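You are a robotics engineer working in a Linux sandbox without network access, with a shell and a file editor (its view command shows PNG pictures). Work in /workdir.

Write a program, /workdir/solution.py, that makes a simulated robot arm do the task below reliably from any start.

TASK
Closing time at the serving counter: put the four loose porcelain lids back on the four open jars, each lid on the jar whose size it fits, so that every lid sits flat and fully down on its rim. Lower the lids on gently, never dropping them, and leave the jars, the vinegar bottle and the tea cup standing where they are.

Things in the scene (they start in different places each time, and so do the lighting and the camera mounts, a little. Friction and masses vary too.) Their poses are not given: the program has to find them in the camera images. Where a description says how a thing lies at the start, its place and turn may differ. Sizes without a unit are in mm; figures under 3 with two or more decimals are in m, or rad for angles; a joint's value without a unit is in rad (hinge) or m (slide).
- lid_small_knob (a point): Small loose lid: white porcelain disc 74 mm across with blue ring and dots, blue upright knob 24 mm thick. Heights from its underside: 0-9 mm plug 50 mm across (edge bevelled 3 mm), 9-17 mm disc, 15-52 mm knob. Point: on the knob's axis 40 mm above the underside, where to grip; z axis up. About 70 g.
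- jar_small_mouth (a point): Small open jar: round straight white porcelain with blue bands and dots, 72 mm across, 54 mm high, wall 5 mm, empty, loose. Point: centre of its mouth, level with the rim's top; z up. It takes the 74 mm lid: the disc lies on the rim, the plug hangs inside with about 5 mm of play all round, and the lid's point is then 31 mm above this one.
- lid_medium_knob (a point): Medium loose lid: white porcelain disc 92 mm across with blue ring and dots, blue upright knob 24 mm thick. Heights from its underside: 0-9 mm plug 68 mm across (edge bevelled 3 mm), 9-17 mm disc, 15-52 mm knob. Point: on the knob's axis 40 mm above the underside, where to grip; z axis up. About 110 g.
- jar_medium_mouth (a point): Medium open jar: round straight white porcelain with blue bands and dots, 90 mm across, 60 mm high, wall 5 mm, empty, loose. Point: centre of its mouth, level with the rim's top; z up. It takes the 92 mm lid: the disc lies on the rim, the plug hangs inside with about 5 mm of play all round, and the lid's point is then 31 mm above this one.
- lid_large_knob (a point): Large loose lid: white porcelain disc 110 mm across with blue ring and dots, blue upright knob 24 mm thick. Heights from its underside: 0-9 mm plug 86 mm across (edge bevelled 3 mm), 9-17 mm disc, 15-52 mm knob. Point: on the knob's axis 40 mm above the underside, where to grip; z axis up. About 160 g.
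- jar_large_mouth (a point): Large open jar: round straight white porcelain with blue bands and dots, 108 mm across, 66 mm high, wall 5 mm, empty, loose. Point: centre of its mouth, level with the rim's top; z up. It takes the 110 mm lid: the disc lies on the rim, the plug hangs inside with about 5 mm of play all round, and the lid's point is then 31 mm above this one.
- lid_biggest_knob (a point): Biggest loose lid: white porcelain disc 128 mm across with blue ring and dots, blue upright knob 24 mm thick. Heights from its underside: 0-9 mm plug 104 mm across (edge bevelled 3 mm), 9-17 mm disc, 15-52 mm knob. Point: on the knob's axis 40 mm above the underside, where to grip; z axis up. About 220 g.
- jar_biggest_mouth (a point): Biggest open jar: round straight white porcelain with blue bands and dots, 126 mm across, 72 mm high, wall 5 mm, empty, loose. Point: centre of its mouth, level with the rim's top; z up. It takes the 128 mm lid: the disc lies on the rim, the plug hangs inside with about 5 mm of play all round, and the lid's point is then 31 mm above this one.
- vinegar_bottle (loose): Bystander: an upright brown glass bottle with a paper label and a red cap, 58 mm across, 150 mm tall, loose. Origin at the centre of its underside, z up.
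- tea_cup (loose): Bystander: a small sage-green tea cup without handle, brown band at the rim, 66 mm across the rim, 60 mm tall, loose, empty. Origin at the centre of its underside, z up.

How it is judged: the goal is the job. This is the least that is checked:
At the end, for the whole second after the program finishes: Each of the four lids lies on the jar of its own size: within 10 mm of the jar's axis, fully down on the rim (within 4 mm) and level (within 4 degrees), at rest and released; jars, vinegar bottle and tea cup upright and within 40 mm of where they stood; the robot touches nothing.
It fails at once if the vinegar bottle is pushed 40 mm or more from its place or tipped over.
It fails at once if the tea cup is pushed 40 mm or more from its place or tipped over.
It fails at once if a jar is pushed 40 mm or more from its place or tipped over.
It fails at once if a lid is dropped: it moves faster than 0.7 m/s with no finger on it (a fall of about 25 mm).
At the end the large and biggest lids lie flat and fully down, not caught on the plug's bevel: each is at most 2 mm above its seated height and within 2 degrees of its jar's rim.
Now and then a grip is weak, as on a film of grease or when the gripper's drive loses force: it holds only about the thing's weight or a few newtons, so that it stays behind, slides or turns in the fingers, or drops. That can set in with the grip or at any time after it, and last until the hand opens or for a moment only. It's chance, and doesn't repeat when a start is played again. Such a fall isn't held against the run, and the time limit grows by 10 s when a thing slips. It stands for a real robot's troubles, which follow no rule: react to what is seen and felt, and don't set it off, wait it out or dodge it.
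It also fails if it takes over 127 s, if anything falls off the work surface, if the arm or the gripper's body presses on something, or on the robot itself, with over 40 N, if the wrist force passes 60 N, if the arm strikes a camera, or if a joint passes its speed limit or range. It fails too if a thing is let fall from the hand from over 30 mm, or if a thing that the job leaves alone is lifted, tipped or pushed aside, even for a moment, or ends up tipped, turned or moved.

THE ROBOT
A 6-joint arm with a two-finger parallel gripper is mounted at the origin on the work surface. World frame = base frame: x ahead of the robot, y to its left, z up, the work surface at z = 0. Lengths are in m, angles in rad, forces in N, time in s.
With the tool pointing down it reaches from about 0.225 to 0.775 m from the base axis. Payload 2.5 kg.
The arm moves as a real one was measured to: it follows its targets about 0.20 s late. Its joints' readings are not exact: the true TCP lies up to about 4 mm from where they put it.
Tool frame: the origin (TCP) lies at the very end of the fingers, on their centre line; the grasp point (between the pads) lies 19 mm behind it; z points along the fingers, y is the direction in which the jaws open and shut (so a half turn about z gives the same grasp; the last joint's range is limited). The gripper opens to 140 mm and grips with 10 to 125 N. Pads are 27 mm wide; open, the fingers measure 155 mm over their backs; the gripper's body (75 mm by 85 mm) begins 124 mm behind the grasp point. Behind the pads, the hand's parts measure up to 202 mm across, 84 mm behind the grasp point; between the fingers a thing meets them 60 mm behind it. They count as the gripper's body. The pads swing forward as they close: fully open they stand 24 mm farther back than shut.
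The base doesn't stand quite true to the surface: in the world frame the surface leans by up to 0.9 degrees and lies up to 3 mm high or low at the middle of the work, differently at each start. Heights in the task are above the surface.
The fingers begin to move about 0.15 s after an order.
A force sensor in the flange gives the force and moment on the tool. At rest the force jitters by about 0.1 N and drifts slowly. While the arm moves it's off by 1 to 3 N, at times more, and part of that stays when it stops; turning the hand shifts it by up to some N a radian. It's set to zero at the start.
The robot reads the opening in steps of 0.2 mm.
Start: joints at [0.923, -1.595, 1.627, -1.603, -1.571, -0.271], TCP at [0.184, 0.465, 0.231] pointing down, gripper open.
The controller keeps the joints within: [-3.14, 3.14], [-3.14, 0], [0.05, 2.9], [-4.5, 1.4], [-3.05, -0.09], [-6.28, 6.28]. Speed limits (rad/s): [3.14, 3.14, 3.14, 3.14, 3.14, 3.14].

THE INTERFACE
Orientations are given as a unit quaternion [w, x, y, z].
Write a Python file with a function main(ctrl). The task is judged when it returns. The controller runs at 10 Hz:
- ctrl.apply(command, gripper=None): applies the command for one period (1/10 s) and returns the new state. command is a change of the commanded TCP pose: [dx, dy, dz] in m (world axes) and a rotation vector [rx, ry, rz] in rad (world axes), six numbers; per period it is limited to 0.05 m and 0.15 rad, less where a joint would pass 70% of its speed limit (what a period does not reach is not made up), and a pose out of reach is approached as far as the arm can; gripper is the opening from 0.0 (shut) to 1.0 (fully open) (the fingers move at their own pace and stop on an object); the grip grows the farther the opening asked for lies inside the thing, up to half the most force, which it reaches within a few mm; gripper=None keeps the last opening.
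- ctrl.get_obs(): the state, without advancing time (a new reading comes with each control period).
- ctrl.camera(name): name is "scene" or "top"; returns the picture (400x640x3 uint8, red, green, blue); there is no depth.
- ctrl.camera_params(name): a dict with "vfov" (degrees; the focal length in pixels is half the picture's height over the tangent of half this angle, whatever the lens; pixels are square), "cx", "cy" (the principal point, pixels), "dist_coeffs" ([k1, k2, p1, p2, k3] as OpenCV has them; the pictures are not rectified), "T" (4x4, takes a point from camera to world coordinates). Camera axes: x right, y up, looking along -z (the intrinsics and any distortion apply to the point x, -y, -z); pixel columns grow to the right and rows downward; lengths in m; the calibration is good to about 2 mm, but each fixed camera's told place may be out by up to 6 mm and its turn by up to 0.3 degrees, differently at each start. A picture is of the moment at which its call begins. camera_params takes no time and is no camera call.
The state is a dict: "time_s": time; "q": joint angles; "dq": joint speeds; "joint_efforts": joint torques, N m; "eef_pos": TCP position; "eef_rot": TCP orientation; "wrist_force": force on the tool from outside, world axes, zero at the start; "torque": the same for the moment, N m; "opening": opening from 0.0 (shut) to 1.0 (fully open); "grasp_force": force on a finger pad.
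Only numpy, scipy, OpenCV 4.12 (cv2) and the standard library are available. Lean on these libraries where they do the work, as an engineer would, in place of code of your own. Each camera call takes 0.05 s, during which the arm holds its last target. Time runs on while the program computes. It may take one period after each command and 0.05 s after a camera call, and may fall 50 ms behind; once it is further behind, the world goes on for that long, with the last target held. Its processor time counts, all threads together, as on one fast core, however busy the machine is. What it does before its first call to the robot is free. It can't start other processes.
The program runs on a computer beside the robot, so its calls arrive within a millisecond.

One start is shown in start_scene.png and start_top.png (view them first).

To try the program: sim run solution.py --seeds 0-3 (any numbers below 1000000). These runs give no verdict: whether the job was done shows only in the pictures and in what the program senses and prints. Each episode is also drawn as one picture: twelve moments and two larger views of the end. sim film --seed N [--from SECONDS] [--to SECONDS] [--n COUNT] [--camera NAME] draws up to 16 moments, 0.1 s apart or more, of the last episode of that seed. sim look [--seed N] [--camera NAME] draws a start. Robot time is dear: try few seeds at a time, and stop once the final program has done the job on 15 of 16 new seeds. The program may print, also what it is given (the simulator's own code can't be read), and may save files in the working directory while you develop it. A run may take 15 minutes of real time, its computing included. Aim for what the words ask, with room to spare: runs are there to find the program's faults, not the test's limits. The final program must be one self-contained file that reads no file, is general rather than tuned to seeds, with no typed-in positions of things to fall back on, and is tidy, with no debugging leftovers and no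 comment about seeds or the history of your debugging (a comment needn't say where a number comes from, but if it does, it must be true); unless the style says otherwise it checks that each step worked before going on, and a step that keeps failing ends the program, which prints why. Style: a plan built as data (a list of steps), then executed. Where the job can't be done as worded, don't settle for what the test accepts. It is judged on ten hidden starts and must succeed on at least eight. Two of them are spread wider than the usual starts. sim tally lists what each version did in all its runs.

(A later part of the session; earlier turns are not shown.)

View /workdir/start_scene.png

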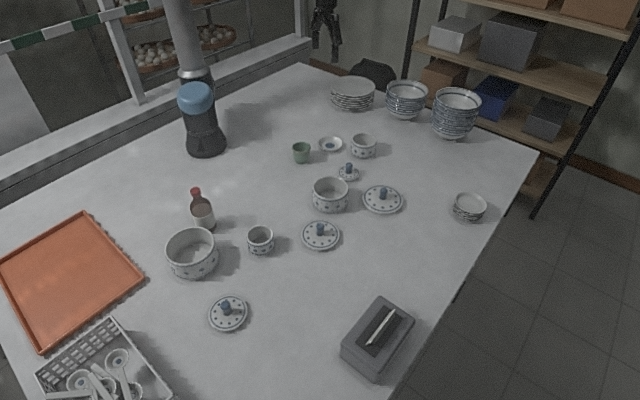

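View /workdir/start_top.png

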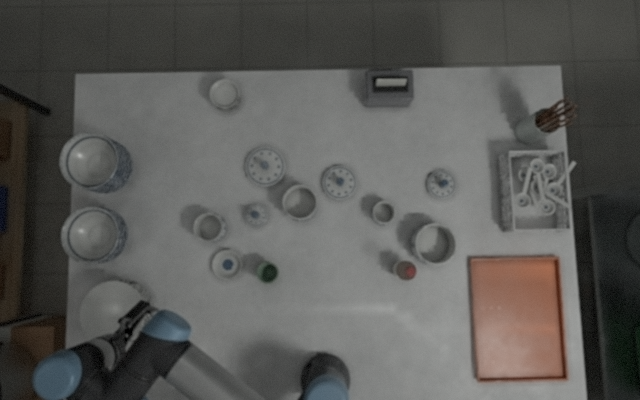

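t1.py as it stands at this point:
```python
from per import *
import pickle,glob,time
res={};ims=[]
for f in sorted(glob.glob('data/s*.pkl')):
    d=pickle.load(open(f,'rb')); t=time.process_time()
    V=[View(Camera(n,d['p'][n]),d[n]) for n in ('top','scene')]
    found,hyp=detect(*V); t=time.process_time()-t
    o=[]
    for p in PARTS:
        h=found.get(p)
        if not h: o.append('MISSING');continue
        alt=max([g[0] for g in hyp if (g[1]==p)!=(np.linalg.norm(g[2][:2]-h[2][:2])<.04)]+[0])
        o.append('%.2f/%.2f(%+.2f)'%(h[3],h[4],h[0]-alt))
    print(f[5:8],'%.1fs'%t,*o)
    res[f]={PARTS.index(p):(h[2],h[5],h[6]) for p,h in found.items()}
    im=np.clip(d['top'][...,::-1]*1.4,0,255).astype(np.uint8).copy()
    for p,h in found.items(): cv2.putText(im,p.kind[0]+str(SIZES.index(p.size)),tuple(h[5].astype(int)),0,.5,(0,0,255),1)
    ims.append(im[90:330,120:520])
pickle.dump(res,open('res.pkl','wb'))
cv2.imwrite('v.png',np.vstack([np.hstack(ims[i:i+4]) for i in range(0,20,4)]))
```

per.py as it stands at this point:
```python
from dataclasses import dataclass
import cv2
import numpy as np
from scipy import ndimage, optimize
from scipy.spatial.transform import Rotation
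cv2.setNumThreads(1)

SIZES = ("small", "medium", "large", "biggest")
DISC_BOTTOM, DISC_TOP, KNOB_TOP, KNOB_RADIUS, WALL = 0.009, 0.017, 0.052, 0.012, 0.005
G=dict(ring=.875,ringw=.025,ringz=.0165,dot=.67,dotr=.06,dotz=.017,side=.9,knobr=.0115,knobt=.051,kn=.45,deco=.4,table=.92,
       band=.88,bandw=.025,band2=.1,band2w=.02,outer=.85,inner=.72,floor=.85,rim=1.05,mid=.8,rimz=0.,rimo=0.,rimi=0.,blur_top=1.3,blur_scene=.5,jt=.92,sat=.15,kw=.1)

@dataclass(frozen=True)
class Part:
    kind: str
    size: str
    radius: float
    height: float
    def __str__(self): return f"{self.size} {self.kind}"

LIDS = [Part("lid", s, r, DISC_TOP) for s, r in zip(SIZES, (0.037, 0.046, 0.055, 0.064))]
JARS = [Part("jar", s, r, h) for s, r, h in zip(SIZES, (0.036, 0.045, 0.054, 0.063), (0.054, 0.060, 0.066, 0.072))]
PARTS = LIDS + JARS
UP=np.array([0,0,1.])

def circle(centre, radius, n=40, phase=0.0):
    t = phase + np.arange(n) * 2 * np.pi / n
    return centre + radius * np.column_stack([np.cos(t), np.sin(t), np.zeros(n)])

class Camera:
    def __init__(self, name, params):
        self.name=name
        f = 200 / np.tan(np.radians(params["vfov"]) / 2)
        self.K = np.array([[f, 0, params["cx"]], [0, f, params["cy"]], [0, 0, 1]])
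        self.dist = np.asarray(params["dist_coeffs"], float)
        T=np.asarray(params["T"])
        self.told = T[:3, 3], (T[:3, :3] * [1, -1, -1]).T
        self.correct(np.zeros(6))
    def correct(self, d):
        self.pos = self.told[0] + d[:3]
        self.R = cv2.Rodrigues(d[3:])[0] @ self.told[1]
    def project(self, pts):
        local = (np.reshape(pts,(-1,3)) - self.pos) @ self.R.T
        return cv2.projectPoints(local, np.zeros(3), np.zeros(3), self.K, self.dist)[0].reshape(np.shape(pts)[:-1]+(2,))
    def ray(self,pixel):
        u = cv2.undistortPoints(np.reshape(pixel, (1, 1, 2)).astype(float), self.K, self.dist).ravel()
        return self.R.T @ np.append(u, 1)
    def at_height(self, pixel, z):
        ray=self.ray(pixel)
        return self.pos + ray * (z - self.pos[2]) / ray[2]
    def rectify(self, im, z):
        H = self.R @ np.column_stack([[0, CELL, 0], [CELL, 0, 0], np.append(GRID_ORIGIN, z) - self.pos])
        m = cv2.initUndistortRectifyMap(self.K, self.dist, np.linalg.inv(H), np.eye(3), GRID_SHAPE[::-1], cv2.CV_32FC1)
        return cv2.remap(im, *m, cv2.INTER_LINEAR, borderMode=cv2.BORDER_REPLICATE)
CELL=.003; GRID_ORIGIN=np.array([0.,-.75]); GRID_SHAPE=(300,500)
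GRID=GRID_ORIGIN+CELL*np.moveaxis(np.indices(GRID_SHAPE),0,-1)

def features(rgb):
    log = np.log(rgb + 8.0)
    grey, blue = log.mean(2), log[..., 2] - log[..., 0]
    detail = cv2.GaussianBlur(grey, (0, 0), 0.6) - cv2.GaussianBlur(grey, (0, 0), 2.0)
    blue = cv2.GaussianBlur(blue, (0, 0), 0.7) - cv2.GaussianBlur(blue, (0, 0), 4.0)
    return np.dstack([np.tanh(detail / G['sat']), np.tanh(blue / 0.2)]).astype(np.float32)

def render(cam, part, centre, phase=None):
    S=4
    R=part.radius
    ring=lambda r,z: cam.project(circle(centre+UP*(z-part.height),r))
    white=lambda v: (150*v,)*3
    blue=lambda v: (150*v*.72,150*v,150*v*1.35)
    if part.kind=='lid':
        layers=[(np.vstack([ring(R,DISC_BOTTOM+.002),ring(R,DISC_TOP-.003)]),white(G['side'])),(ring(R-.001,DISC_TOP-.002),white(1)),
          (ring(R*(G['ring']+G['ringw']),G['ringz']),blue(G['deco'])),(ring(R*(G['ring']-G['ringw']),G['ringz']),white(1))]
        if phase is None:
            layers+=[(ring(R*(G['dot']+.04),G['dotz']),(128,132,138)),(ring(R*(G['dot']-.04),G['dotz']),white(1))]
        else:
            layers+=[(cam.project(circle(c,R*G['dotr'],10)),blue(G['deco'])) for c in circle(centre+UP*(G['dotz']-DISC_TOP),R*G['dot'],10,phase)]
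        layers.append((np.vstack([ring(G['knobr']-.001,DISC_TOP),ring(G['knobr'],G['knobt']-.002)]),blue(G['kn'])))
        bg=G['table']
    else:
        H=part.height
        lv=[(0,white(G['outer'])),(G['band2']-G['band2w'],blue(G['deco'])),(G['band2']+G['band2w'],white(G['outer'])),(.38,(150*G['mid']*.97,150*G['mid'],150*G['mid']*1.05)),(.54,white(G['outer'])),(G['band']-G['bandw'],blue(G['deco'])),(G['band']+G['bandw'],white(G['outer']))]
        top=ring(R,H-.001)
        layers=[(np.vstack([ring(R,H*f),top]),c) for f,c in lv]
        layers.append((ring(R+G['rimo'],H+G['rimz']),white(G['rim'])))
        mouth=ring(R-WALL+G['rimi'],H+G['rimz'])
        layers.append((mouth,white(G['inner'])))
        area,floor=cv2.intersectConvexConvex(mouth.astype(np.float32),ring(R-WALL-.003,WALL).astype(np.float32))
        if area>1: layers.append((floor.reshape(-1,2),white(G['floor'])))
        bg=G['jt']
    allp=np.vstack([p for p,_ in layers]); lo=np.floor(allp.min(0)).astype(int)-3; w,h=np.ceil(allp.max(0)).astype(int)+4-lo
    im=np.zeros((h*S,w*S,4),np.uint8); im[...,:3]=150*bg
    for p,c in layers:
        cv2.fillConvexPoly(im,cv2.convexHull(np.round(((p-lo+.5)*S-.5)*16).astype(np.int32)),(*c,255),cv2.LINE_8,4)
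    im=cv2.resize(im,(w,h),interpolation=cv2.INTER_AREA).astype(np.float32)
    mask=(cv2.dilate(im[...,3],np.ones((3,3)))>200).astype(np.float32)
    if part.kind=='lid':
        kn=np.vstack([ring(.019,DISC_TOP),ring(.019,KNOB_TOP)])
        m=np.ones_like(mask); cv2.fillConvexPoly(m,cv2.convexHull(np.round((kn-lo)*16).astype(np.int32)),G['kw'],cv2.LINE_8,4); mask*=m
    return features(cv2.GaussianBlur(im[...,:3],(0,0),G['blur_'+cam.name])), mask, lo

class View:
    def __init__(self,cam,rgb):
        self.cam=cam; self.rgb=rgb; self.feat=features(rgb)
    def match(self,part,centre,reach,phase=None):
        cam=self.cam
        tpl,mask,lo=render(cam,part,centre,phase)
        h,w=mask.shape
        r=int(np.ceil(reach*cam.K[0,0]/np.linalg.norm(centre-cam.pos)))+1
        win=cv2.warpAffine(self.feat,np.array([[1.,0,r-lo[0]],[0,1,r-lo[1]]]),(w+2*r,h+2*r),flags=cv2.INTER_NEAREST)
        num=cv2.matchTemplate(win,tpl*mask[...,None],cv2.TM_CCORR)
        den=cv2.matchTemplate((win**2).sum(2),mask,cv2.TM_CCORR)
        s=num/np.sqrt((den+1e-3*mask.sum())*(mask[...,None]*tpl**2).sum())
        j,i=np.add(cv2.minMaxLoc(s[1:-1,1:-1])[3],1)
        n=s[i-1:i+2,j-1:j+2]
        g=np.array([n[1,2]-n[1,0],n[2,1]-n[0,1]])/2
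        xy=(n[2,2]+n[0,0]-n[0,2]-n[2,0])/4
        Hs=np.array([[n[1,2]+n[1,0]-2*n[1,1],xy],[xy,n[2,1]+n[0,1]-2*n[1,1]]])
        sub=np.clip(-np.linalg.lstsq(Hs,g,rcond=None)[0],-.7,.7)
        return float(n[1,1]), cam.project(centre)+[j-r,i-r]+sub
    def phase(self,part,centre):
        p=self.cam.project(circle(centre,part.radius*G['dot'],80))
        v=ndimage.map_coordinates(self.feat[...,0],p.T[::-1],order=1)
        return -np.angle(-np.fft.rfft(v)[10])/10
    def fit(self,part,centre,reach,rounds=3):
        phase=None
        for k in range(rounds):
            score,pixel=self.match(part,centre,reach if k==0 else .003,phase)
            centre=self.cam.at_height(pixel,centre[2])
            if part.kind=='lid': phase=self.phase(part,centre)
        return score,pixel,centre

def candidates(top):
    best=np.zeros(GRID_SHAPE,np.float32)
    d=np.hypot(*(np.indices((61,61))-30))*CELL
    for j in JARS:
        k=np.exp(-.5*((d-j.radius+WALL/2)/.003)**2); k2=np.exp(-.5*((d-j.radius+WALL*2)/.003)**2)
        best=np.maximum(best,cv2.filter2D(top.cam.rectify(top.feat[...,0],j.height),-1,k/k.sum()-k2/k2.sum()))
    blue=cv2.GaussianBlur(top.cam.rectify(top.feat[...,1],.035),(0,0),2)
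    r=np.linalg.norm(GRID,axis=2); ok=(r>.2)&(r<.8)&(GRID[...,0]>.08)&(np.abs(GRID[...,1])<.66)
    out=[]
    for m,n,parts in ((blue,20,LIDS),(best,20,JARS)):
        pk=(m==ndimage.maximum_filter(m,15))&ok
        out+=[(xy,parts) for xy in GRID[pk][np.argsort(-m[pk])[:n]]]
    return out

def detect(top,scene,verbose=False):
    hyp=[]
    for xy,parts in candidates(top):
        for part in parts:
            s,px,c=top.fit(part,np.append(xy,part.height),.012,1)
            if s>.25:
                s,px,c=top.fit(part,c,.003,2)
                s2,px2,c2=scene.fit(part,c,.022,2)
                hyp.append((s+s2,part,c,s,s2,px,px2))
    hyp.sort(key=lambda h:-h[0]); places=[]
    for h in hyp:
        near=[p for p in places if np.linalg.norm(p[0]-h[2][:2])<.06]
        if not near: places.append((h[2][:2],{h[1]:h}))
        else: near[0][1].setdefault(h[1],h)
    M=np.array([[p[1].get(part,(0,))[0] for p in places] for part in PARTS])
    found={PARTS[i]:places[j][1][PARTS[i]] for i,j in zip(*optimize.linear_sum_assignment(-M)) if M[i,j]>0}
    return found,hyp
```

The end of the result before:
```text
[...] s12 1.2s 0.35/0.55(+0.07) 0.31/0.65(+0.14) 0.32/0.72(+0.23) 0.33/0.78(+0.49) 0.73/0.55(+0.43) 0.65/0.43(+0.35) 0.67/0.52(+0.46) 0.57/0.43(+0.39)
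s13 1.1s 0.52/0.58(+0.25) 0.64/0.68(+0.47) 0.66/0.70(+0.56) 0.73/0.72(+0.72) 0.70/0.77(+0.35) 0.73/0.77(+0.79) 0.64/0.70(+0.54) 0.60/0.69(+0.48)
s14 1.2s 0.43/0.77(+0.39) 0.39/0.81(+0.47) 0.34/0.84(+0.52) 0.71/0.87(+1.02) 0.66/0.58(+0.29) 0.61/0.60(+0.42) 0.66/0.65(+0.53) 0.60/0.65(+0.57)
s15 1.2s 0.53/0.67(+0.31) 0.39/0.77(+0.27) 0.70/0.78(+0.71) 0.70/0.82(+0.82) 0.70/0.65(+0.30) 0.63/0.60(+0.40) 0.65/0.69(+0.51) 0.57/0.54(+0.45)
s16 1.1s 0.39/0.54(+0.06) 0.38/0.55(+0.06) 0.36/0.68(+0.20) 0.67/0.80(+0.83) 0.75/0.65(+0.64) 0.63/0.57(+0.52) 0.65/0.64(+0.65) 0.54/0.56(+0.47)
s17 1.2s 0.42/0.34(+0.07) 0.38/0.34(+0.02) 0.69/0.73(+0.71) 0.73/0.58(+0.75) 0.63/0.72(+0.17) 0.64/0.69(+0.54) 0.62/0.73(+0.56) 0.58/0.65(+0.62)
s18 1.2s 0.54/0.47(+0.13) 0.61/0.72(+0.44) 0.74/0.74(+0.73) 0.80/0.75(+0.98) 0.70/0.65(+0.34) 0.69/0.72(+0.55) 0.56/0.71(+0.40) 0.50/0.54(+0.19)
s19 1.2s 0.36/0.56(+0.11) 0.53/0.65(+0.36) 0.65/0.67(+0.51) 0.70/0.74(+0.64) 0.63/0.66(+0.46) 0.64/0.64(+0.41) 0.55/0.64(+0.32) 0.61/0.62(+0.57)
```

```bash
cd /workdir; cat > v2.py <<'E'
from per import *
import pickle
res=pickle.load(open('res.pkl','rb'));rows=[]
for s,k in ((12,3),(12,1),(3,1),(0,0),(9,0),(10,1),(6,7),(12,5)):
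    f=f'data/s{s:02d}.pkl';d=pickle.load(open(f,'rb'));r=[]
    for i,n in enumerate(('top','scene')):
        v=View(Camera(n,d['p'][n]),d[n]); p=PARTS[k]; c=v.cam.at_height(res[f][k][1+i],p.height)
        t,m,lo=render(v.cam,p,c,v.phase(p,c)); h,w=m.shape; sl=np.s_[lo[1]:lo[1]+h,lo[0]:lo[0]+w]
        g=lambda a: np.dstack([a*160+128]*3)
        for a in (d[n][sl][...,::-1]*1.4,g(v.feat[sl][...,0]),g(t[...,0]*m),g(v.feat[sl][...,1]),g(t[...,1]*m)):
            r.append(cv2.resize(np.clip(a,0,255).astype(np.uint8),(180,180),interpolation=cv2.INTER_NEAREST))
    rows.append(np.hstack(r))
cv2.imwrite('v.png',np.vstack(rows))
E
python3 v2.py
```

View /workdir/v.png

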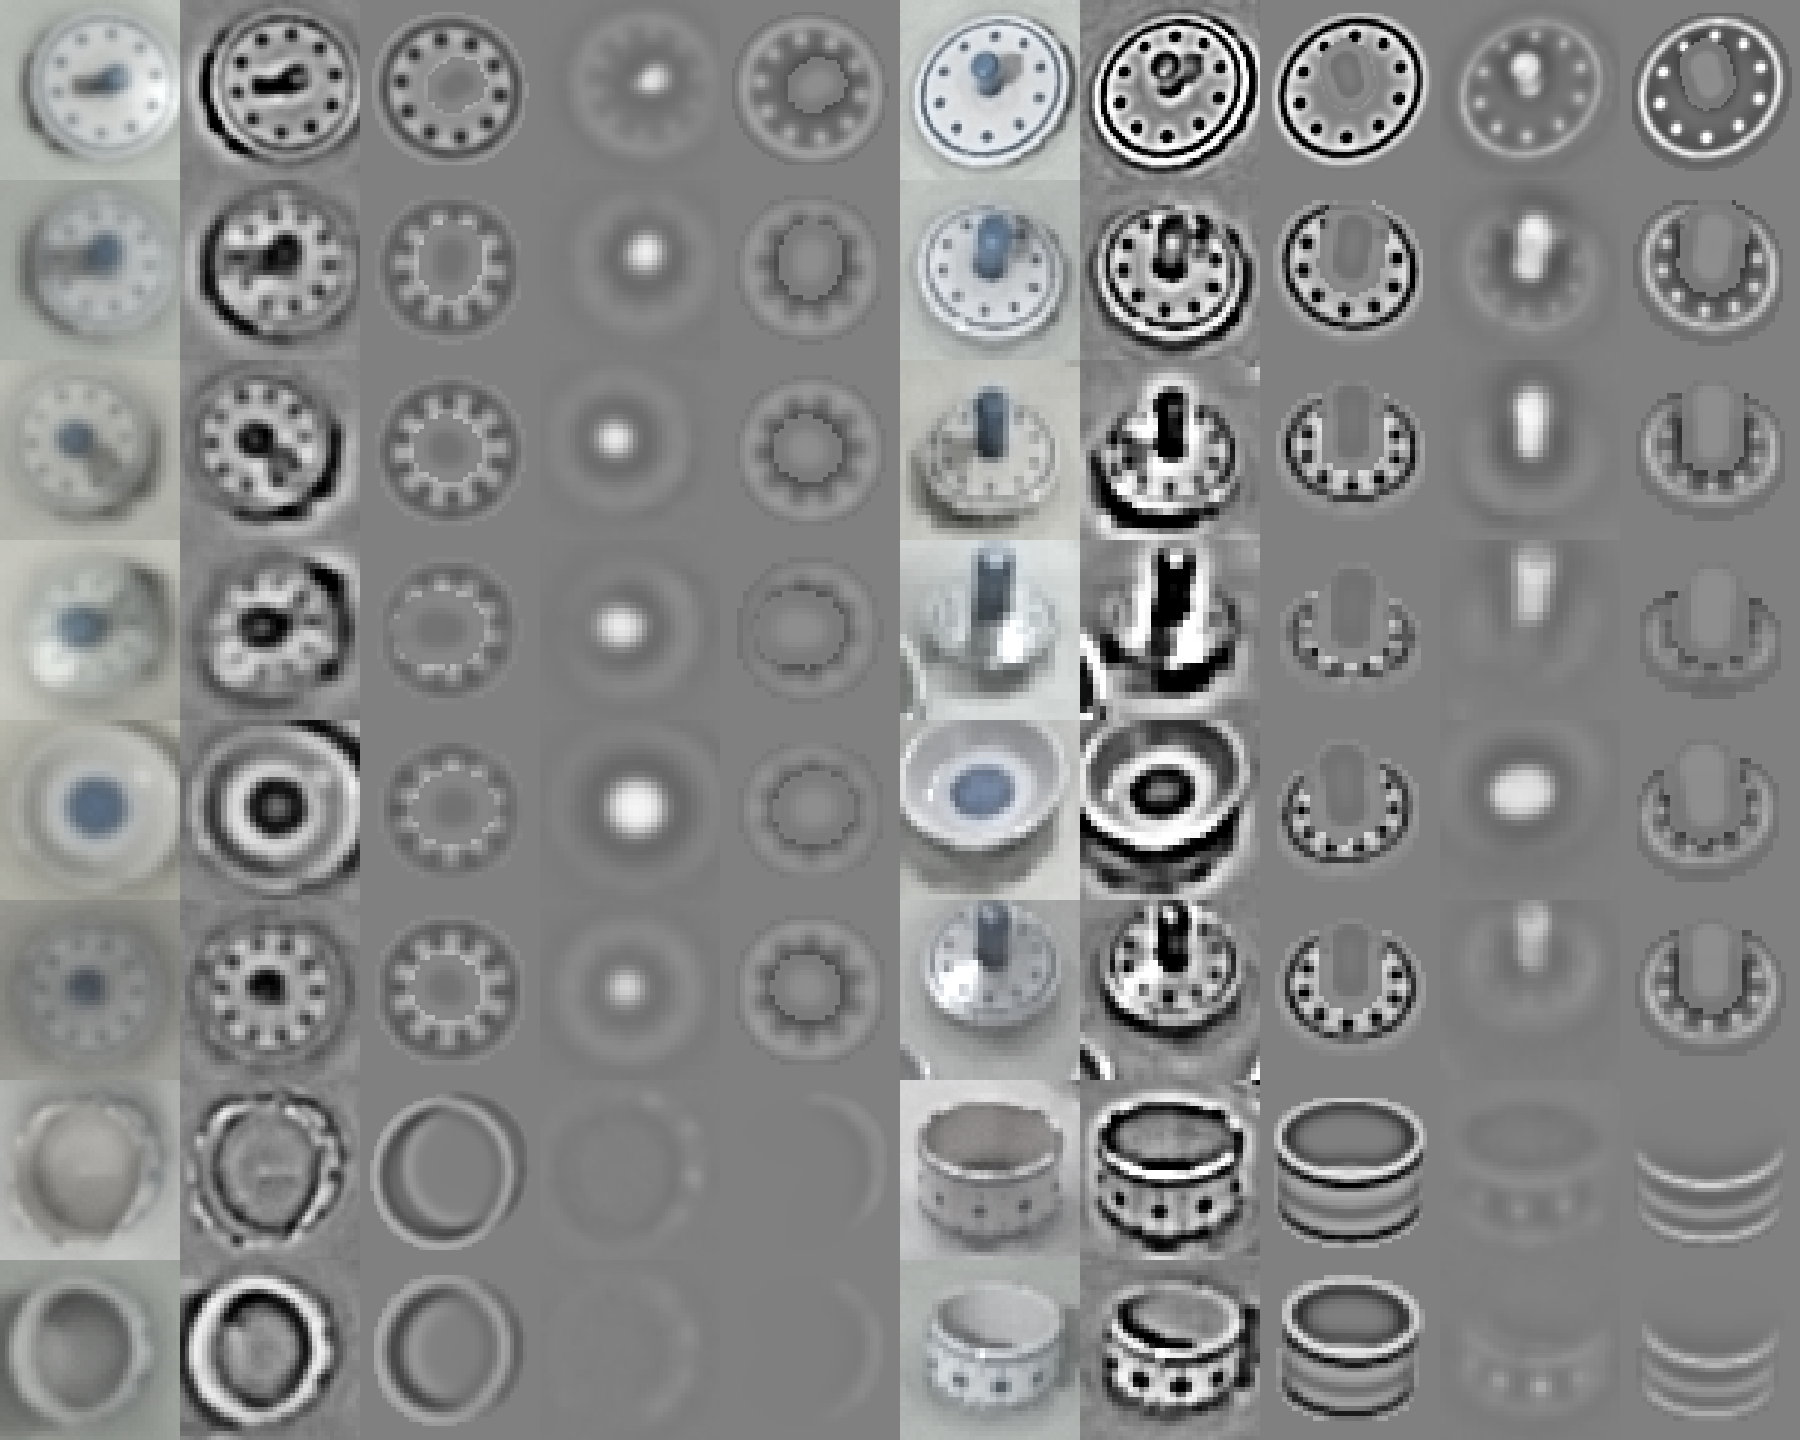

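```bash
cd /workdir; python3 - <<'E'
s=open('per.py').read()
a=s.index("    mask=(cv2.dilate"); b=s.index("class View")
s=s[:a]+"""    mask=(cv2.dilate(im[...,3],np.ones((3,3)))>200).astype(np.float32)
    detail=features(cv2.GaussianBlur(im[...,:3],(0,0),G['blur_'+cam.name]))[0]
    if part.kind=='jar': return [(0,detail,mask,1.)],lo
    blue=features(cv2.GaussianBlur(im[...,:3],(0,0),G['cblur_'+cam.name]))[1]
    kn=np.vstack([ring(G['kmask'],DISC_TOP),ring(G['kmask'],KNOB_TOP)])
    m=mask.copy(); cv2.fillConvexPoly(m,cv2.convexHull(np.round((kn-lo)*16).astype(np.int32)),0,cv2.LINE_8,4)
    return [(0,detail,m,G['w0']),(1,blue,mask,G['w1']),(1,blue,m,1-G['w0']-G['w1'])], lo

"""+s[b:]
a=s.index("        tpl,mask,lo="); b=s.index("        j,i=np.add")
s=s[:a]+"""        terms,lo=render(cam,part,centre,phase)
        h,w=terms[0][1].shape
        r=int(np.ceil(reach*cam.K[0,0]/np.linalg.norm(centre-cam.pos)))+1
        s=0; self.parts=[]
        for ch,tpl,mask,weight in terms:
            win=cv2.getRectSubPix(self.feat[ch],(int(w+2*r),int(h+2*r)),(lo[0]+(w-1)/2,lo[1]+(h-1)/2))
            num=cv2.matchTemplate(win,tpl*mask,cv2.TM_CCORR)
            den=cv2.matchTemplate(win**2,mask,cv2.TM_CCORR)
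            q=num/np.sqrt((den+1e-4*mask.sum())*(mask*tpl**2).sum()); self.parts.append(q[r,r])
            s=s+weight*q
"""+s[b:]
s=s.replace("kw=.1)","cblur_top=2.,cblur_scene=1.,kmask=.019,w0=.35,w1=.35,d0=.6,d1=1.6,b0=.7,b1=3.,bsat=.2,chroma=.3,kchroma=.35)")
s=s.replace("np.dstack([np.tanh(detail / G['sat']), np.tanh(blue / 0.2)]).astype(np.float32)","np.tanh(np.array([detail / G['sat'], blue / G['bsat']],np.float32))")
s=s.replace("(0, 0), 0.6)","(0, 0), G['d0'])").replace("(0, 0), 2.0)","(0, 0), G['d1'])").replace("(0, 0), 0.7)","(0, 0), G['b0'])").replace("(0, 0), 4.0)","(0, 0), G['b1'])")
s=s.replace("blue=lambda v: (150*v*.72,150*v,150*v*1.35)","blue=lambda v,c='chroma': (150*v*(1-G[c]),150*v,150*v*(1+G[c]))").replace("blue(G['kn'])","blue(G['kn'],'kchroma')")
s=s.replace("feat[...,0]","feat[0]").replace("feat[...,1]","feat[1]").replace("s>.25","s>.35")
open('per.py','w').write(s)
E
export OMP_NUM_THREADS=1 OPENBLAS_NUM_THREADS=1; python3 t1.py
```

View /workdir/v.png

```text
s00 1.3s 0.62/0.55(+0.07) 0.80/0.82(+0.52) 0.86/0.91(+0.70) 0.87/0.65(+0.53) 0.73/0.81(+0.72) 0.66/0.75(+0.45) 0.73/0.83(+0.60) 0.56/0.70(+0.49)
s01 1.3s 0.82/0.65(+0.19) 0.87/0.74(+0.32) 0.89/0.88(+0.53) 0.94/0.93(+0.87) 0.68/0.77(+0.46) 0.59/0.67(+0.31) 0.59/0.76(+0.53) 0.60/0.71(+0.61)
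s02 1.3s 0.75/0.77(+0.32) 0.78/0.79(+0.37) 0.86/0.87(+0.57) 0.89/0.91(+0.77) 0.74/0.79(+0.37) 0.62/0.65(+0.26) 0.61/0.71(+1.32) 0.54/0.69(+0.62)
s03 1.4s 0.70/0.78(+0.28) 0.76/0.72(+0.28) 0.77/0.81(+0.45) 0.88/0.88(+0.73) 0.80/0.70(+0.58) 0.74/0.74(+0.57) 0.63/0.51(+0.40) 0.67/0.72(+0.64)
s04 1.2s 0.75/0.77(+0.35) 0.83/0.85(+0.62) 0.89/0.89(+0.73) 0.92/0.89(+0.78) 0.71/0.77(+0.78) 0.60/0.73(+0.41) 0.58/0.73(+0.38) 0.60/0.74(+1.35)
s05 1.2s 0.79/0.78(+0.47) 0.76/0.72(+0.38) 0.87/0.89(+0.74) 0.89/0.81(+0.66) 0.64/0.76(+0.43) 0.57/0.76(+0.50) 0.58/0.79(+0.77) 0.64/0.72(+1.37)
s06 1.4s 0.76/0.68(+0.16) 0.88/0.85(+0.44) 0.90/0.89(+0.55) 0.93/0.93(+0.87) 0.70/0.67(+0.32) 0.57/0.64(+0.28) 0.64/0.76(+0.52) 0.45/0.68(+1.14)
s07 1.3s 0.71/0.83(+0.35) 0.77/0.82(+0.40) 0.84/0.80(+0.52) 0.88/0.91(+0.75) 0.63/0.59(+0.21) 0.67/0.68(+0.45) 0.61/0.72(+0.55) 0.53/0.66(+0.50)
s08 1.3s 0.68/0.64(+0.20) 0.84/0.81(+0.53) 0.86/0.79(+0.58) 0.88/0.91(+0.83) 0.71/0.72(+0.42) 0.66/0.67(+0.47) 0.64/0.63(+0.41) 0.61/0.63(+0.57)
s09 1.3s 0.68/0.36(-0.00) 0.77/0.84(+0.56) 0.85/0.90(+0.73) 0.89/0.93(+0.90) 0.69/0.76(+0.48) 0.67/0.78(+0.47) 0.63/0.77(+0.58) 0.55/0.75(+0.65)
s10 1.4s 0.64/0.64(+0.13) 0.83/0.71(+0.46) 0.86/0.87(+0.73) 0.88/0.84(+0.80) 0.64/0.82(+0.24) 0.55/0.73(+0.39) 0.64/0.78(+0.65) 0.59/0.81(+0.62)
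s11 1.3s 0.69/0.79(+0.45) 0.80/0.85(+0.55) 0.87/0.85(+0.63) 0.91/0.84(+0.76) 0.54/0.70(+0.17) 0.67/0.72(+0.46) 0.63/0.56(+0.30) 0.63/0.64(+0.67)
s12 1.5s 0.62/0.80(+0.25) 0.72/0.86(+0.42) 0.80/0.89(+0.55) 0.82/0.91(+0.77) 0.71/0.59(+0.32) 0.64/0.47(+0.35) 0.67/0.56(+0.49) 0.56/0.48(+0.46)
s13 1.3s 0.74/0.79(+0.38) 0.84/0.86(+0.56) 0.87/0.87(+0.65) 0.90/0.88(+0.75) 0.70/0.79(+0.31) 0.74/0.79(+0.75) 0.63/0.73(+0.54) 0.60/0.72(+0.51)
s14 1.4s 0.73/0.90(+0.47) 0.75/0.92(+0.54) 0.81/0.95(+0.64) 0.89/0.95(+0.90) 0.68/0.61(+0.30) 0.61/0.62(+0.43) 0.65/0.68(+0.53) 0.59/0.69(+0.65)
s15 1.3s 0.78/0.76(+0.24) 0.76/0.91(+0.37) 0.89/0.91(+0.61) 0.89/0.93(+0.67) 0.70/0.64(+0.29) 0.61/0.64(+0.38) 0.66/0.72(+0.51) 0.57/0.54(+1.11)
s16 1.4s 0.69/0.78(+0.30) 0.79/0.80(+0.37) 0.82/0.88(+0.48) 0.88/0.92(+0.75) 0.76/0.67(+0.41) 0.64/0.61(+0.57) 0.66/0.68(+0.66) 0.51/0.59(+0.52)
s17 1.2s 0.62/0.59(+0.04) 0.77/0.64(+0.25) 0.89/0.87(+0.61) 0.90/0.74(+0.69) 0.62/0.73(+0.14) 0.64/0.70(+0.52) 0.63/0.76(+0.57) 0.57/0.66(+0.66)
s18 1.3s 0.60/0.53(+0.10) 0.76/0.83(+0.60) 0.85/0.85(+0.74) 0.89/0.87(+0.84) 0.69/0.65(+0.29) 0.70/0.74(+0.58) 0.55/0.73(+0.42) 0.47/0.59(+0.22)
s19 1.4s 0.60/0.80(+0.23) 0.76/0.85(+0.44) 0.85/0.86(+0.54) 0.89/0.90(+0.72) 0.64/0.68(+0.47) 0.64/0.67(+0.41) 0.57/0.68(+0.35) 0.61/0.66(+1.27)
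```

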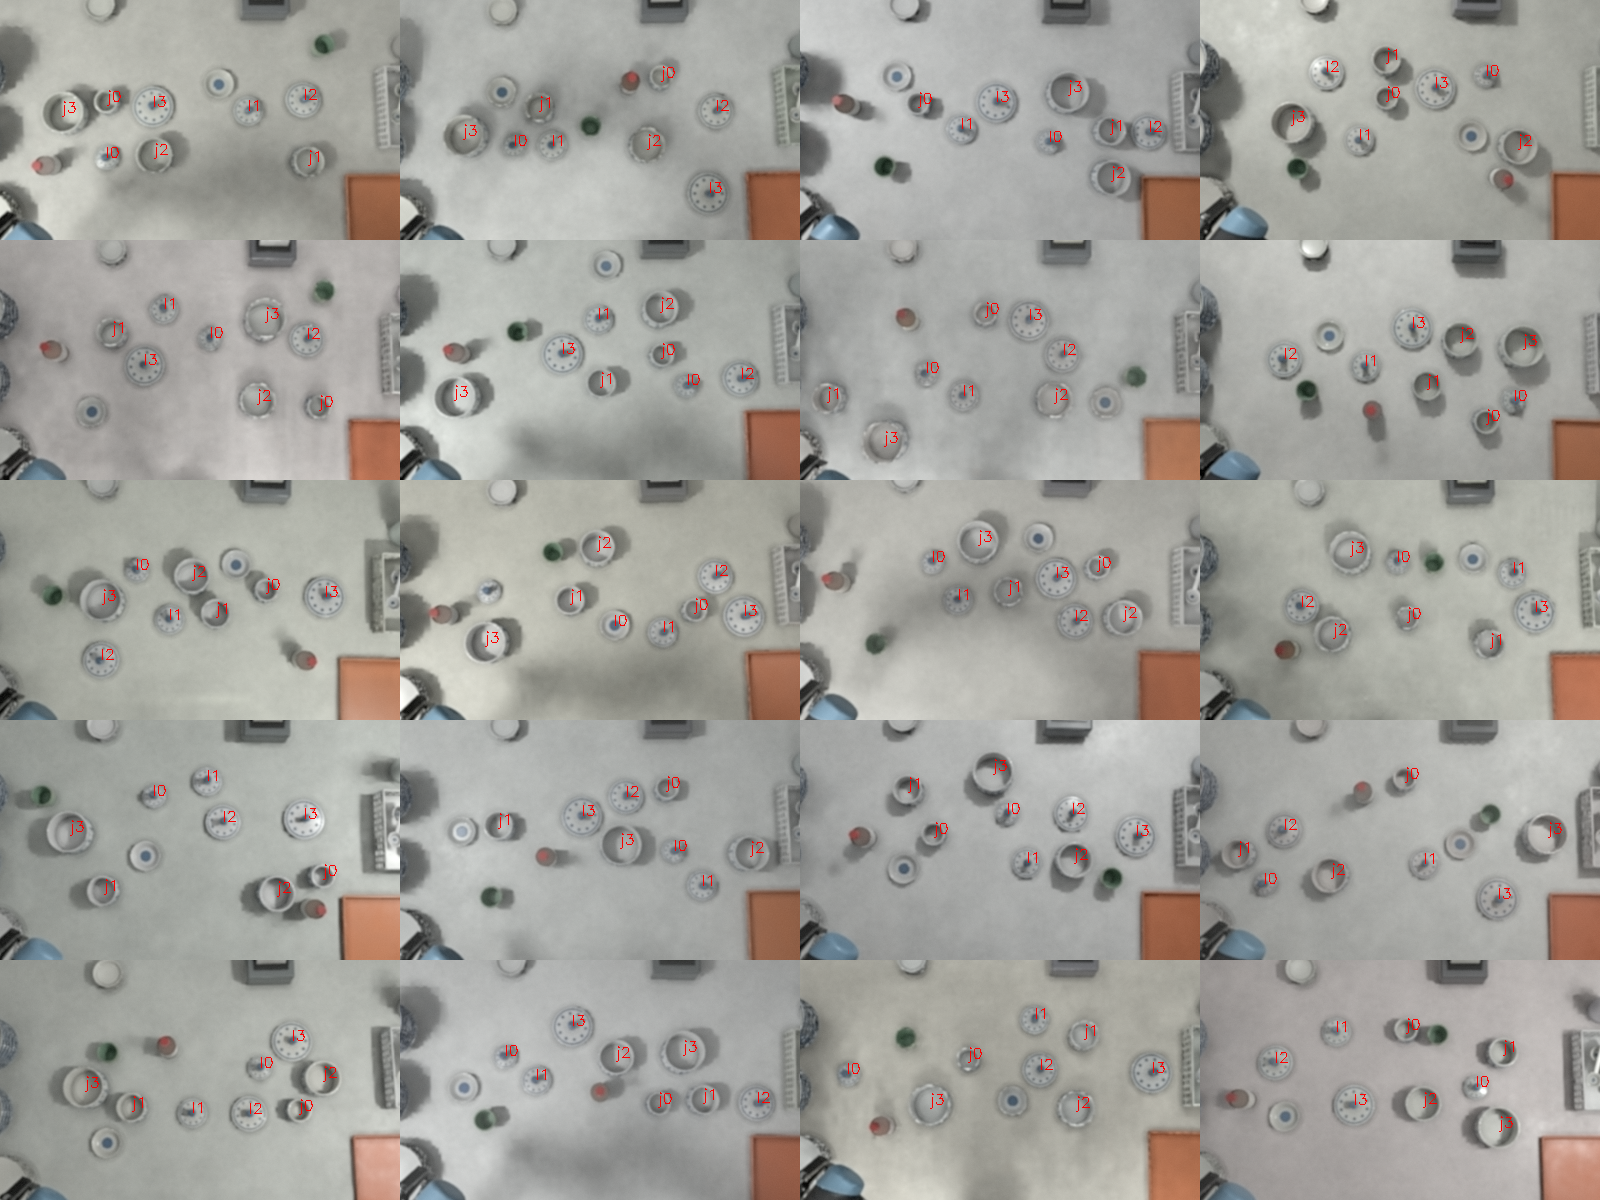

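```bash
cd /workdir; python3 - <<'E'
s=open('per.py').read()
s=s.replace("PARTS = LIDS + JARS","DISH=Part('dish','small',.046,.02)\nPARTS = LIDS + JARS+[DISH]")
s=s.replace("""    else:
        H=part.height""","""    elif part.kind=='dish':
        layers=[(ring(G['sr'],G['sh']),white(1.05)),(ring(G['sr']-.004,G['sh']),white(G['sw'])),(ring(G['sf'],G['sz']),white(1)),(ring(G['sb'],G['sz']),blue(G['kn'],'kchroma'))]
        bg=G['table']
    else:
        H=part.height""")
s=s.replace("    kn=np.vstack([ring(G['kmask']","    if part.kind=='dish': return [(0,detail,mask,.4),(1,blue,mask,.6)],lo\n    kn=np.vstack([ring(G['kmask']")
s=s.replace("kchroma=.35)","kchroma=.35,sr=.046,sh=.02,sw=.88,sf=.027,sz=.005,sb=.016)").replace("(blue,20,LIDS)","(blue,20,LIDS+[DISH])")
s=s.replace("@dataclass(frozen=True)","import json,os\nif os.path.exists('G.json'): G.update(json.load(open('G.json')))\n@dataclass(frozen=True)")
open('per.py','w').write(s)
E
cat > tune.py <<'E'
from per import *
import pickle,json
from multiprocessing import Pool
res=pickle.load(open('res.pkl','rb')); items=[]
for f,r in res.items():
    d=pickle.load(open(f,'rb'))
    for i,n in enumerate(('top','scene')):
        v=View(Camera(n,d['p'][n]),d[n])
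        for k,h in r.items():
            p=PARTS[k]; c=v.cam.at_height(h[1+i],p.height); items.append((v,p,c))
def ev(a):
    g,kind,cam=a; G.update(g)
    return np.mean([v.fit(p,c,.003,2 if kind!='lid' else 2)[0] for v,p,c in items if p.kind==kind and cam in (None,v.cam.name)])
steps={'lid':dict(ring=.008,ringw=.005,ringz=.0007,dot=.008,dotr=.006,dotz=.0007,side=.06,knobr=.0007,knobt=.001,kn=.05,deco=.05,table=.04,blur_top=.1,blur_scene=.1,cblur_top=.15,cblur_scene=.15,chroma=.04,kchroma=.04),
'jar':dict(band=.015,bandw=.005,band2=.02,band2w=.005,outer=.04,inner=.04,floor=.04,mid=.04,rimo=.0004,rimi=.0004,jt=.04),
'dish':dict(sr=.002,sh=.002,sw=.04,sf=.002,sb=.001)}
with Pool(4) as P:
  for it in range(3):
    for kind,st in steps.items():
        for k,s in st.items():
            c=[dict(G,**{k:G[k]+m*s}) for m in (0,-1,1,-2,2)]
            c=[x for x in c if x[k]>0 or k in('rimo','rimi')]
            sc=P.map(ev,[(x,kind,None) for x in c]); G.update(c[int(np.argmax(sc))])
        print(kind,max(sc),{k:round(G[k],4) for k in st},flush=True)
json.dump(G,open('G.json','w'))
E
export OMP_NUM_THREADS=1 OPENBLAS_NUM_THREADS=1; python3 t1.py | awk '{print $1,$3,$11}'; time python3 tune.py; python3 t1.py
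```

```text
s00 0.62/0.55(+0.00) 0.87/0.65(+0.26)
s01 0.82/0.65(+0.12) 0.91/0.92(+0.47)
s02 0.75/0.77(+0.32) 0.87/0.89(+0.65)
s03 0.70/0.78(+0.27) 0.88/0.86(+0.52)
s04 0.75/0.77(+0.35) 0.91/0.91(+0.65)
s05 0.79/0.78(+0.35) 0.37/0.45(-0.40)
s06 0.76/0.68(+0.16) 0.87/0.53(+0.22)
s07 0.71/0.83(+0.35) 0.87/0.87(+0.64)
s08 0.68/0.64(+0.09) 0.88/0.86(+0.50)
s09 0.48/0.53(-0.06) 0.88/0.85(+0.66)
s10 0.64/0.64(+0.13) 0.89/0.78(+0.52)
s11 0.69/0.79(+0.22) 0.89/0.86(+0.48)
s12 0.62/0.80(+0.24) 0.88/0.87(+0.56)
s13 0.74/0.79(+0.36) 0.79/0.92(+0.55)
s14 0.73/0.90(+0.35) 0.88/0.91(+0.51)
s15 0.78/0.76(+0.24) 0.84/0.86(+0.53)
s16 0.69/0.78(+0.30) 0.87/0.89(+0.62)
s17 0.62/0.59(+0.04) 0.88/0.91(+0.57)
s18 0.60/0.53(-0.01) 0.89/0.86(+0.61)
s19 0.60/0.80(+0.22) 0.86/0.90(+0.58)
lid 0.855640011280775 {'ring': 0.875, 'ringw': 0.025, 'ringz': 0.0165, 'dot': 0.67, 'dotr': 0.06, 'dotz': 0.0163, 'side': 0.78, 'knobr': 0.0108, 'knobt': 0.051, 'kn': 0.4, 'deco': 0.5, 'table': 0.84, 'blur_top': 1.1, 'blur_scene': 0.5, 'cblur_top': 2.15, 'cblur_scene': 1.3, 'chroma': 0.26, 'kchroma': 0.31}
jar 0.7317224897444248 {'band': 0.895, 'bandw': 0.035, 'band2': 0.14, 'band2w': 0.03, 'outer': 0.81, 'inner': 0.8, 'floor': 0.81, 'mid': 0.76, 'rimo': -0.0008, 'rimi': -0.0008, 'jt': 0.88}
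dish 0.873010191321373 {'sr': 0.046, 'sh': 0.018, 'sw': 0.88, 'sf': 0.029, 'sb': 0.018}
lid 0.8607595771551132 {'ring': 0.875, 'ringw': 0.025, 'ringz': 0.0158, 'dot': 0.67, 'dotr': 0.06, 'dotz': 0.0163, 'side': 0.78, 'knobr': 0.0108, 'knobt': 0.051, 'kn': 0.45, 'deco': 0.6, 'table': 0.84, 'blur_top': 1.0, 'blur_scene': 0.5, 'cblur_top': 2.15, 'cblur_scene': 1.45, 'chroma': 0.22, 'kchroma': 0.31}
jar 0.7367902129888535 {'band': 0.91, 'bandw': 0.035, 'band2': 0.14, 'band2w': 0.04, 'outer': 0.81, 'inner': 0.76, 'floor': 0.81, 'mid': 0.76, 'rimo': -0.0008, 'rimi': -0.0012, 'jt': 0.88}
dish 0.882311075925827 {'sr': 0.044, 'sh': 0.018, 'sw': 0.8, 'sf': 0.027, 'sb': 0.018}
lid 0.863618540763855 {'ring': 0.875, 'ringw': 0.025, 'ringz': 0.0165, 'dot': 0.67, 'dotr': 0.06, 'dotz': 0.017, 'side': 0.78, 'knobr': 0.0108, 'knobt': 0.052, 'kn': 0.45, 'deco': 0.65, 'table': 0.84, 'blur_top': 0.9, 'blur_scene': 0.6, 'cblur_top': 2.15, 'cblur_scene': 1.45, 'chroma': 0.22, 'kchroma': 0.31}
jar 0.7324646975845098 {'band': 0.91, 'bandw': 0.045, 'band2': 0.14, 'band2w': 0.05, 'outer': 0.81, 'inner': 0.76, 'floor': 0.81, 'mid': 0.76, 'rimo': -0.0008, 'rimi': -0.0012, 'jt': 0.88}
dish 0.8828421354293823 {'sr': 0.044, 'sh': 0.018, 'sw': 0.8, 'sf': 0.027, 'sb': 0.018}
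s00 1.8s 0.82/0.69(+0.41) 0.91/0.87(+0.68) 0.94/0.92(+0.82) 0.93/0.70(+0.46) 0.80/0.81(+0.83) 0.76/0.71(+0.52) 0.82/0.79(+0.88) 0.61/0.66(+0.54) 0.92/0.77(+0.52)
s01 1.8s 0.76/0.78(+0.29) 0.89/0.78(+0.41) 0.92/0.89(+0.67) 0.95/0.93(+0.90) 0.82/0.81(+0.54) 0.69/0.72(+0.63) 0.63/0.69(+0.76) 0.60/0.72(+0.76) 0.94/0.94(+0.78)
s02 1.7s 0.79/0.82(+0.46) 0.85/0.84(+0.53) 0.91/0.90(+0.69) 0.93/0.92(+0.84) 0.77/0.77(+0.27) 0.75/0.74(+0.48) 0.70/0.73(+1.42) 0.68/0.73(+0.78) 0.91/0.91(+0.79)
s03 1.7s 0.79/0.86(+0.40) 0.85/0.80(+0.40) 0.86/0.87(+0.57) 0.93/0.93(+0.81) 0.87/0.76(+0.53) 0.79/0.77(+0.75) 0.74/0.69(+0.75) 0.71/0.77(+1.48) 0.92/0.91(+0.72)
s04 1.7s 0.83/0.82(+0.44) 0.91/0.89(+0.60) 0.93/0.91(+0.79) 0.95/0.92(+0.82) 0.81/0.68(+0.81) 0.65/0.70(+0.61) 0.72/0.64(+1.35) 0.61/0.62(+0.54) 0.95/0.91(+0.82)
s05 1.8s 0.83/0.83(+0.49) 0.84/0.77(+0.45) 0.92/0.91(+0.78) 0.93/0.85(+0.72) 0.83/0.75(+0.49) 0.79/0.78(+0.94) 0.71/0.78(+1.50) 0.66/0.75(+1.40) 0.44/0.24(-0.39)
s06 1.9s 0.75/0.75(+0.31) 0.90/0.85(+0.54) 0.93/0.91(+0.63) 0.94/0.95(+0.79) 0.83/0.67(+0.42) 0.67/0.70(+0.47) 0.69/0.72(+1.41) 0.47/0.63(+0.36) 0.94/0.68(+0.52)
s07 1.8s 0.76/0.86(+0.43) 0.83/0.84(+0.48) 0.90/0.84(+0.58) 0.93/0.94(+0.74) 0.83/0.65(+0.51) 0.80/0.71(+0.60) 0.71/0.74(+0.77) 0.63/0.70(+0.66) 0.91/0.90(+0.76)
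s08 2.0s 0.78/0.71(+0.25) 0.90/0.81(+0.49) 0.92/0.81(+0.58) 0.93/0.92(+0.84) 0.83/0.74(+0.59) 0.82/0.75(+0.79) 0.81/0.72(+0.75) 0.72/0.72(+0.79) 0.92/0.91(+0.68)
s09 1.8s 0.73/0.72(+0.27) 0.90/0.89(+0.61) 0.93/0.91(+0.89) 0.95/0.93(+0.94) 0.84/0.79(+0.52) 0.84/0.82(+0.71) 0.76/0.80(+0.84) 0.65/0.79(+1.44) 0.92/0.90(+0.82)
s10 1.6s 0.74/0.60(+0.12) 0.92/0.79(+0.49) 0.92/0.88(+0.74) 0.95/0.87(+0.76) 0.80/0.81(+0.57) 0.78/0.71(+1.48) 0.73/0.77(+1.50) 0.76/0.85(+0.89) 0.93/0.87(+0.74)
s11 1.7s 0.79/0.84(+0.51) 0.87/0.89(+0.58) 0.93/0.89(+0.64) 0.94/0.88(+0.80) 0.64/0.74(+0.31) 0.71/0.75(+0.72) 0.79/0.69(+0.72) 0.72/0.70(+0.74) 0.93/0.89(+0.69)
s12 1.9s 0.80/0.77(+0.44) 0.85/0.88(+0.59) 0.88/0.92(+0.71) 0.89/0.92(+0.73) 0.79/0.71(+0.61) 0.80/0.55(+0.67) 0.77/0.67(+1.44) 0.67/0.58(+0.79) 0.92/0.91(+0.74)
s13 1.6s 0.83/0.79(+0.42) 0.92/0.88(+0.60) 0.92/0.88(+0.71) 0.93/0.89(+0.82) 0.84/0.78(+0.47) 0.77/0.81(+0.93) 0.68/0.72(+1.41) 0.81/0.72(+1.53) 0.89/0.93(+0.70)
s14 2.0s 0.80/0.80(+0.40) 0.82/0.89(+0.52) 0.87/0.94(+0.77) 0.93/0.95(+0.86) 0.83/0.67(+0.45) 0.72/0.62(+0.82) 0.75/0.66(+1.41) 0.66/0.72(+1.38) 0.92/0.93(+0.72)
s15 2.0s 0.80/0.68(+0.23) 0.83/0.90(+0.47) 0.91/0.85(+0.50) 0.91/0.93(+0.72) 0.76/0.64(+0.28) 0.68/0.70(+0.62) 0.79/0.70(+0.94) 0.68/0.63(+1.30) 0.91/0.92(+0.70)
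s16 1.8s 0.78/0.85(+0.46) 0.85/0.84(+0.51) 0.89/0.92(+0.66) 0.94/0.94(+0.80) 0.82/0.67(+0.56) 0.81/0.68(+0.85) 0.71/0.72(+0.79) 0.62/0.65(+0.67) 0.92/0.91(+0.75)
s17 1.6s 0.75/0.68(+0.17) 0.84/0.68(+0.26) 0.93/0.88(+0.80) 0.93/0.78(+0.59) 0.86/0.79(+0.41) 0.77/0.74(+0.82) 0.81/0.82(+0.97) 0.70/0.71(+0.77) 0.94/0.91(+0.73)
s18 1.7s 0.73/0.58(+0.20) 0.87/0.89(+0.67) 0.92/0.91(+0.76) 0.94/0.91(+0.81) 0.79/0.72(+0.49) 0.77/0.71(+0.76) 0.71/0.77(+0.75) 0.66/0.65(+0.59) 0.93/0.91(+0.72)
s19 1.9s 0.80/0.84(+0.39) 0.88/0.87(+0.50) 0.94/0.88(+0.56) 0.94/0.93(+0.79) 0.80/0.69(+0.44) 0.74/0.72(+0.70) 0.78/0.71(+1.49) 0.69/0.70(+1.39) 0.93/0.92(+0.77)

real	5m17.986s
user	14m12.404s
sys	0m0.910s
```

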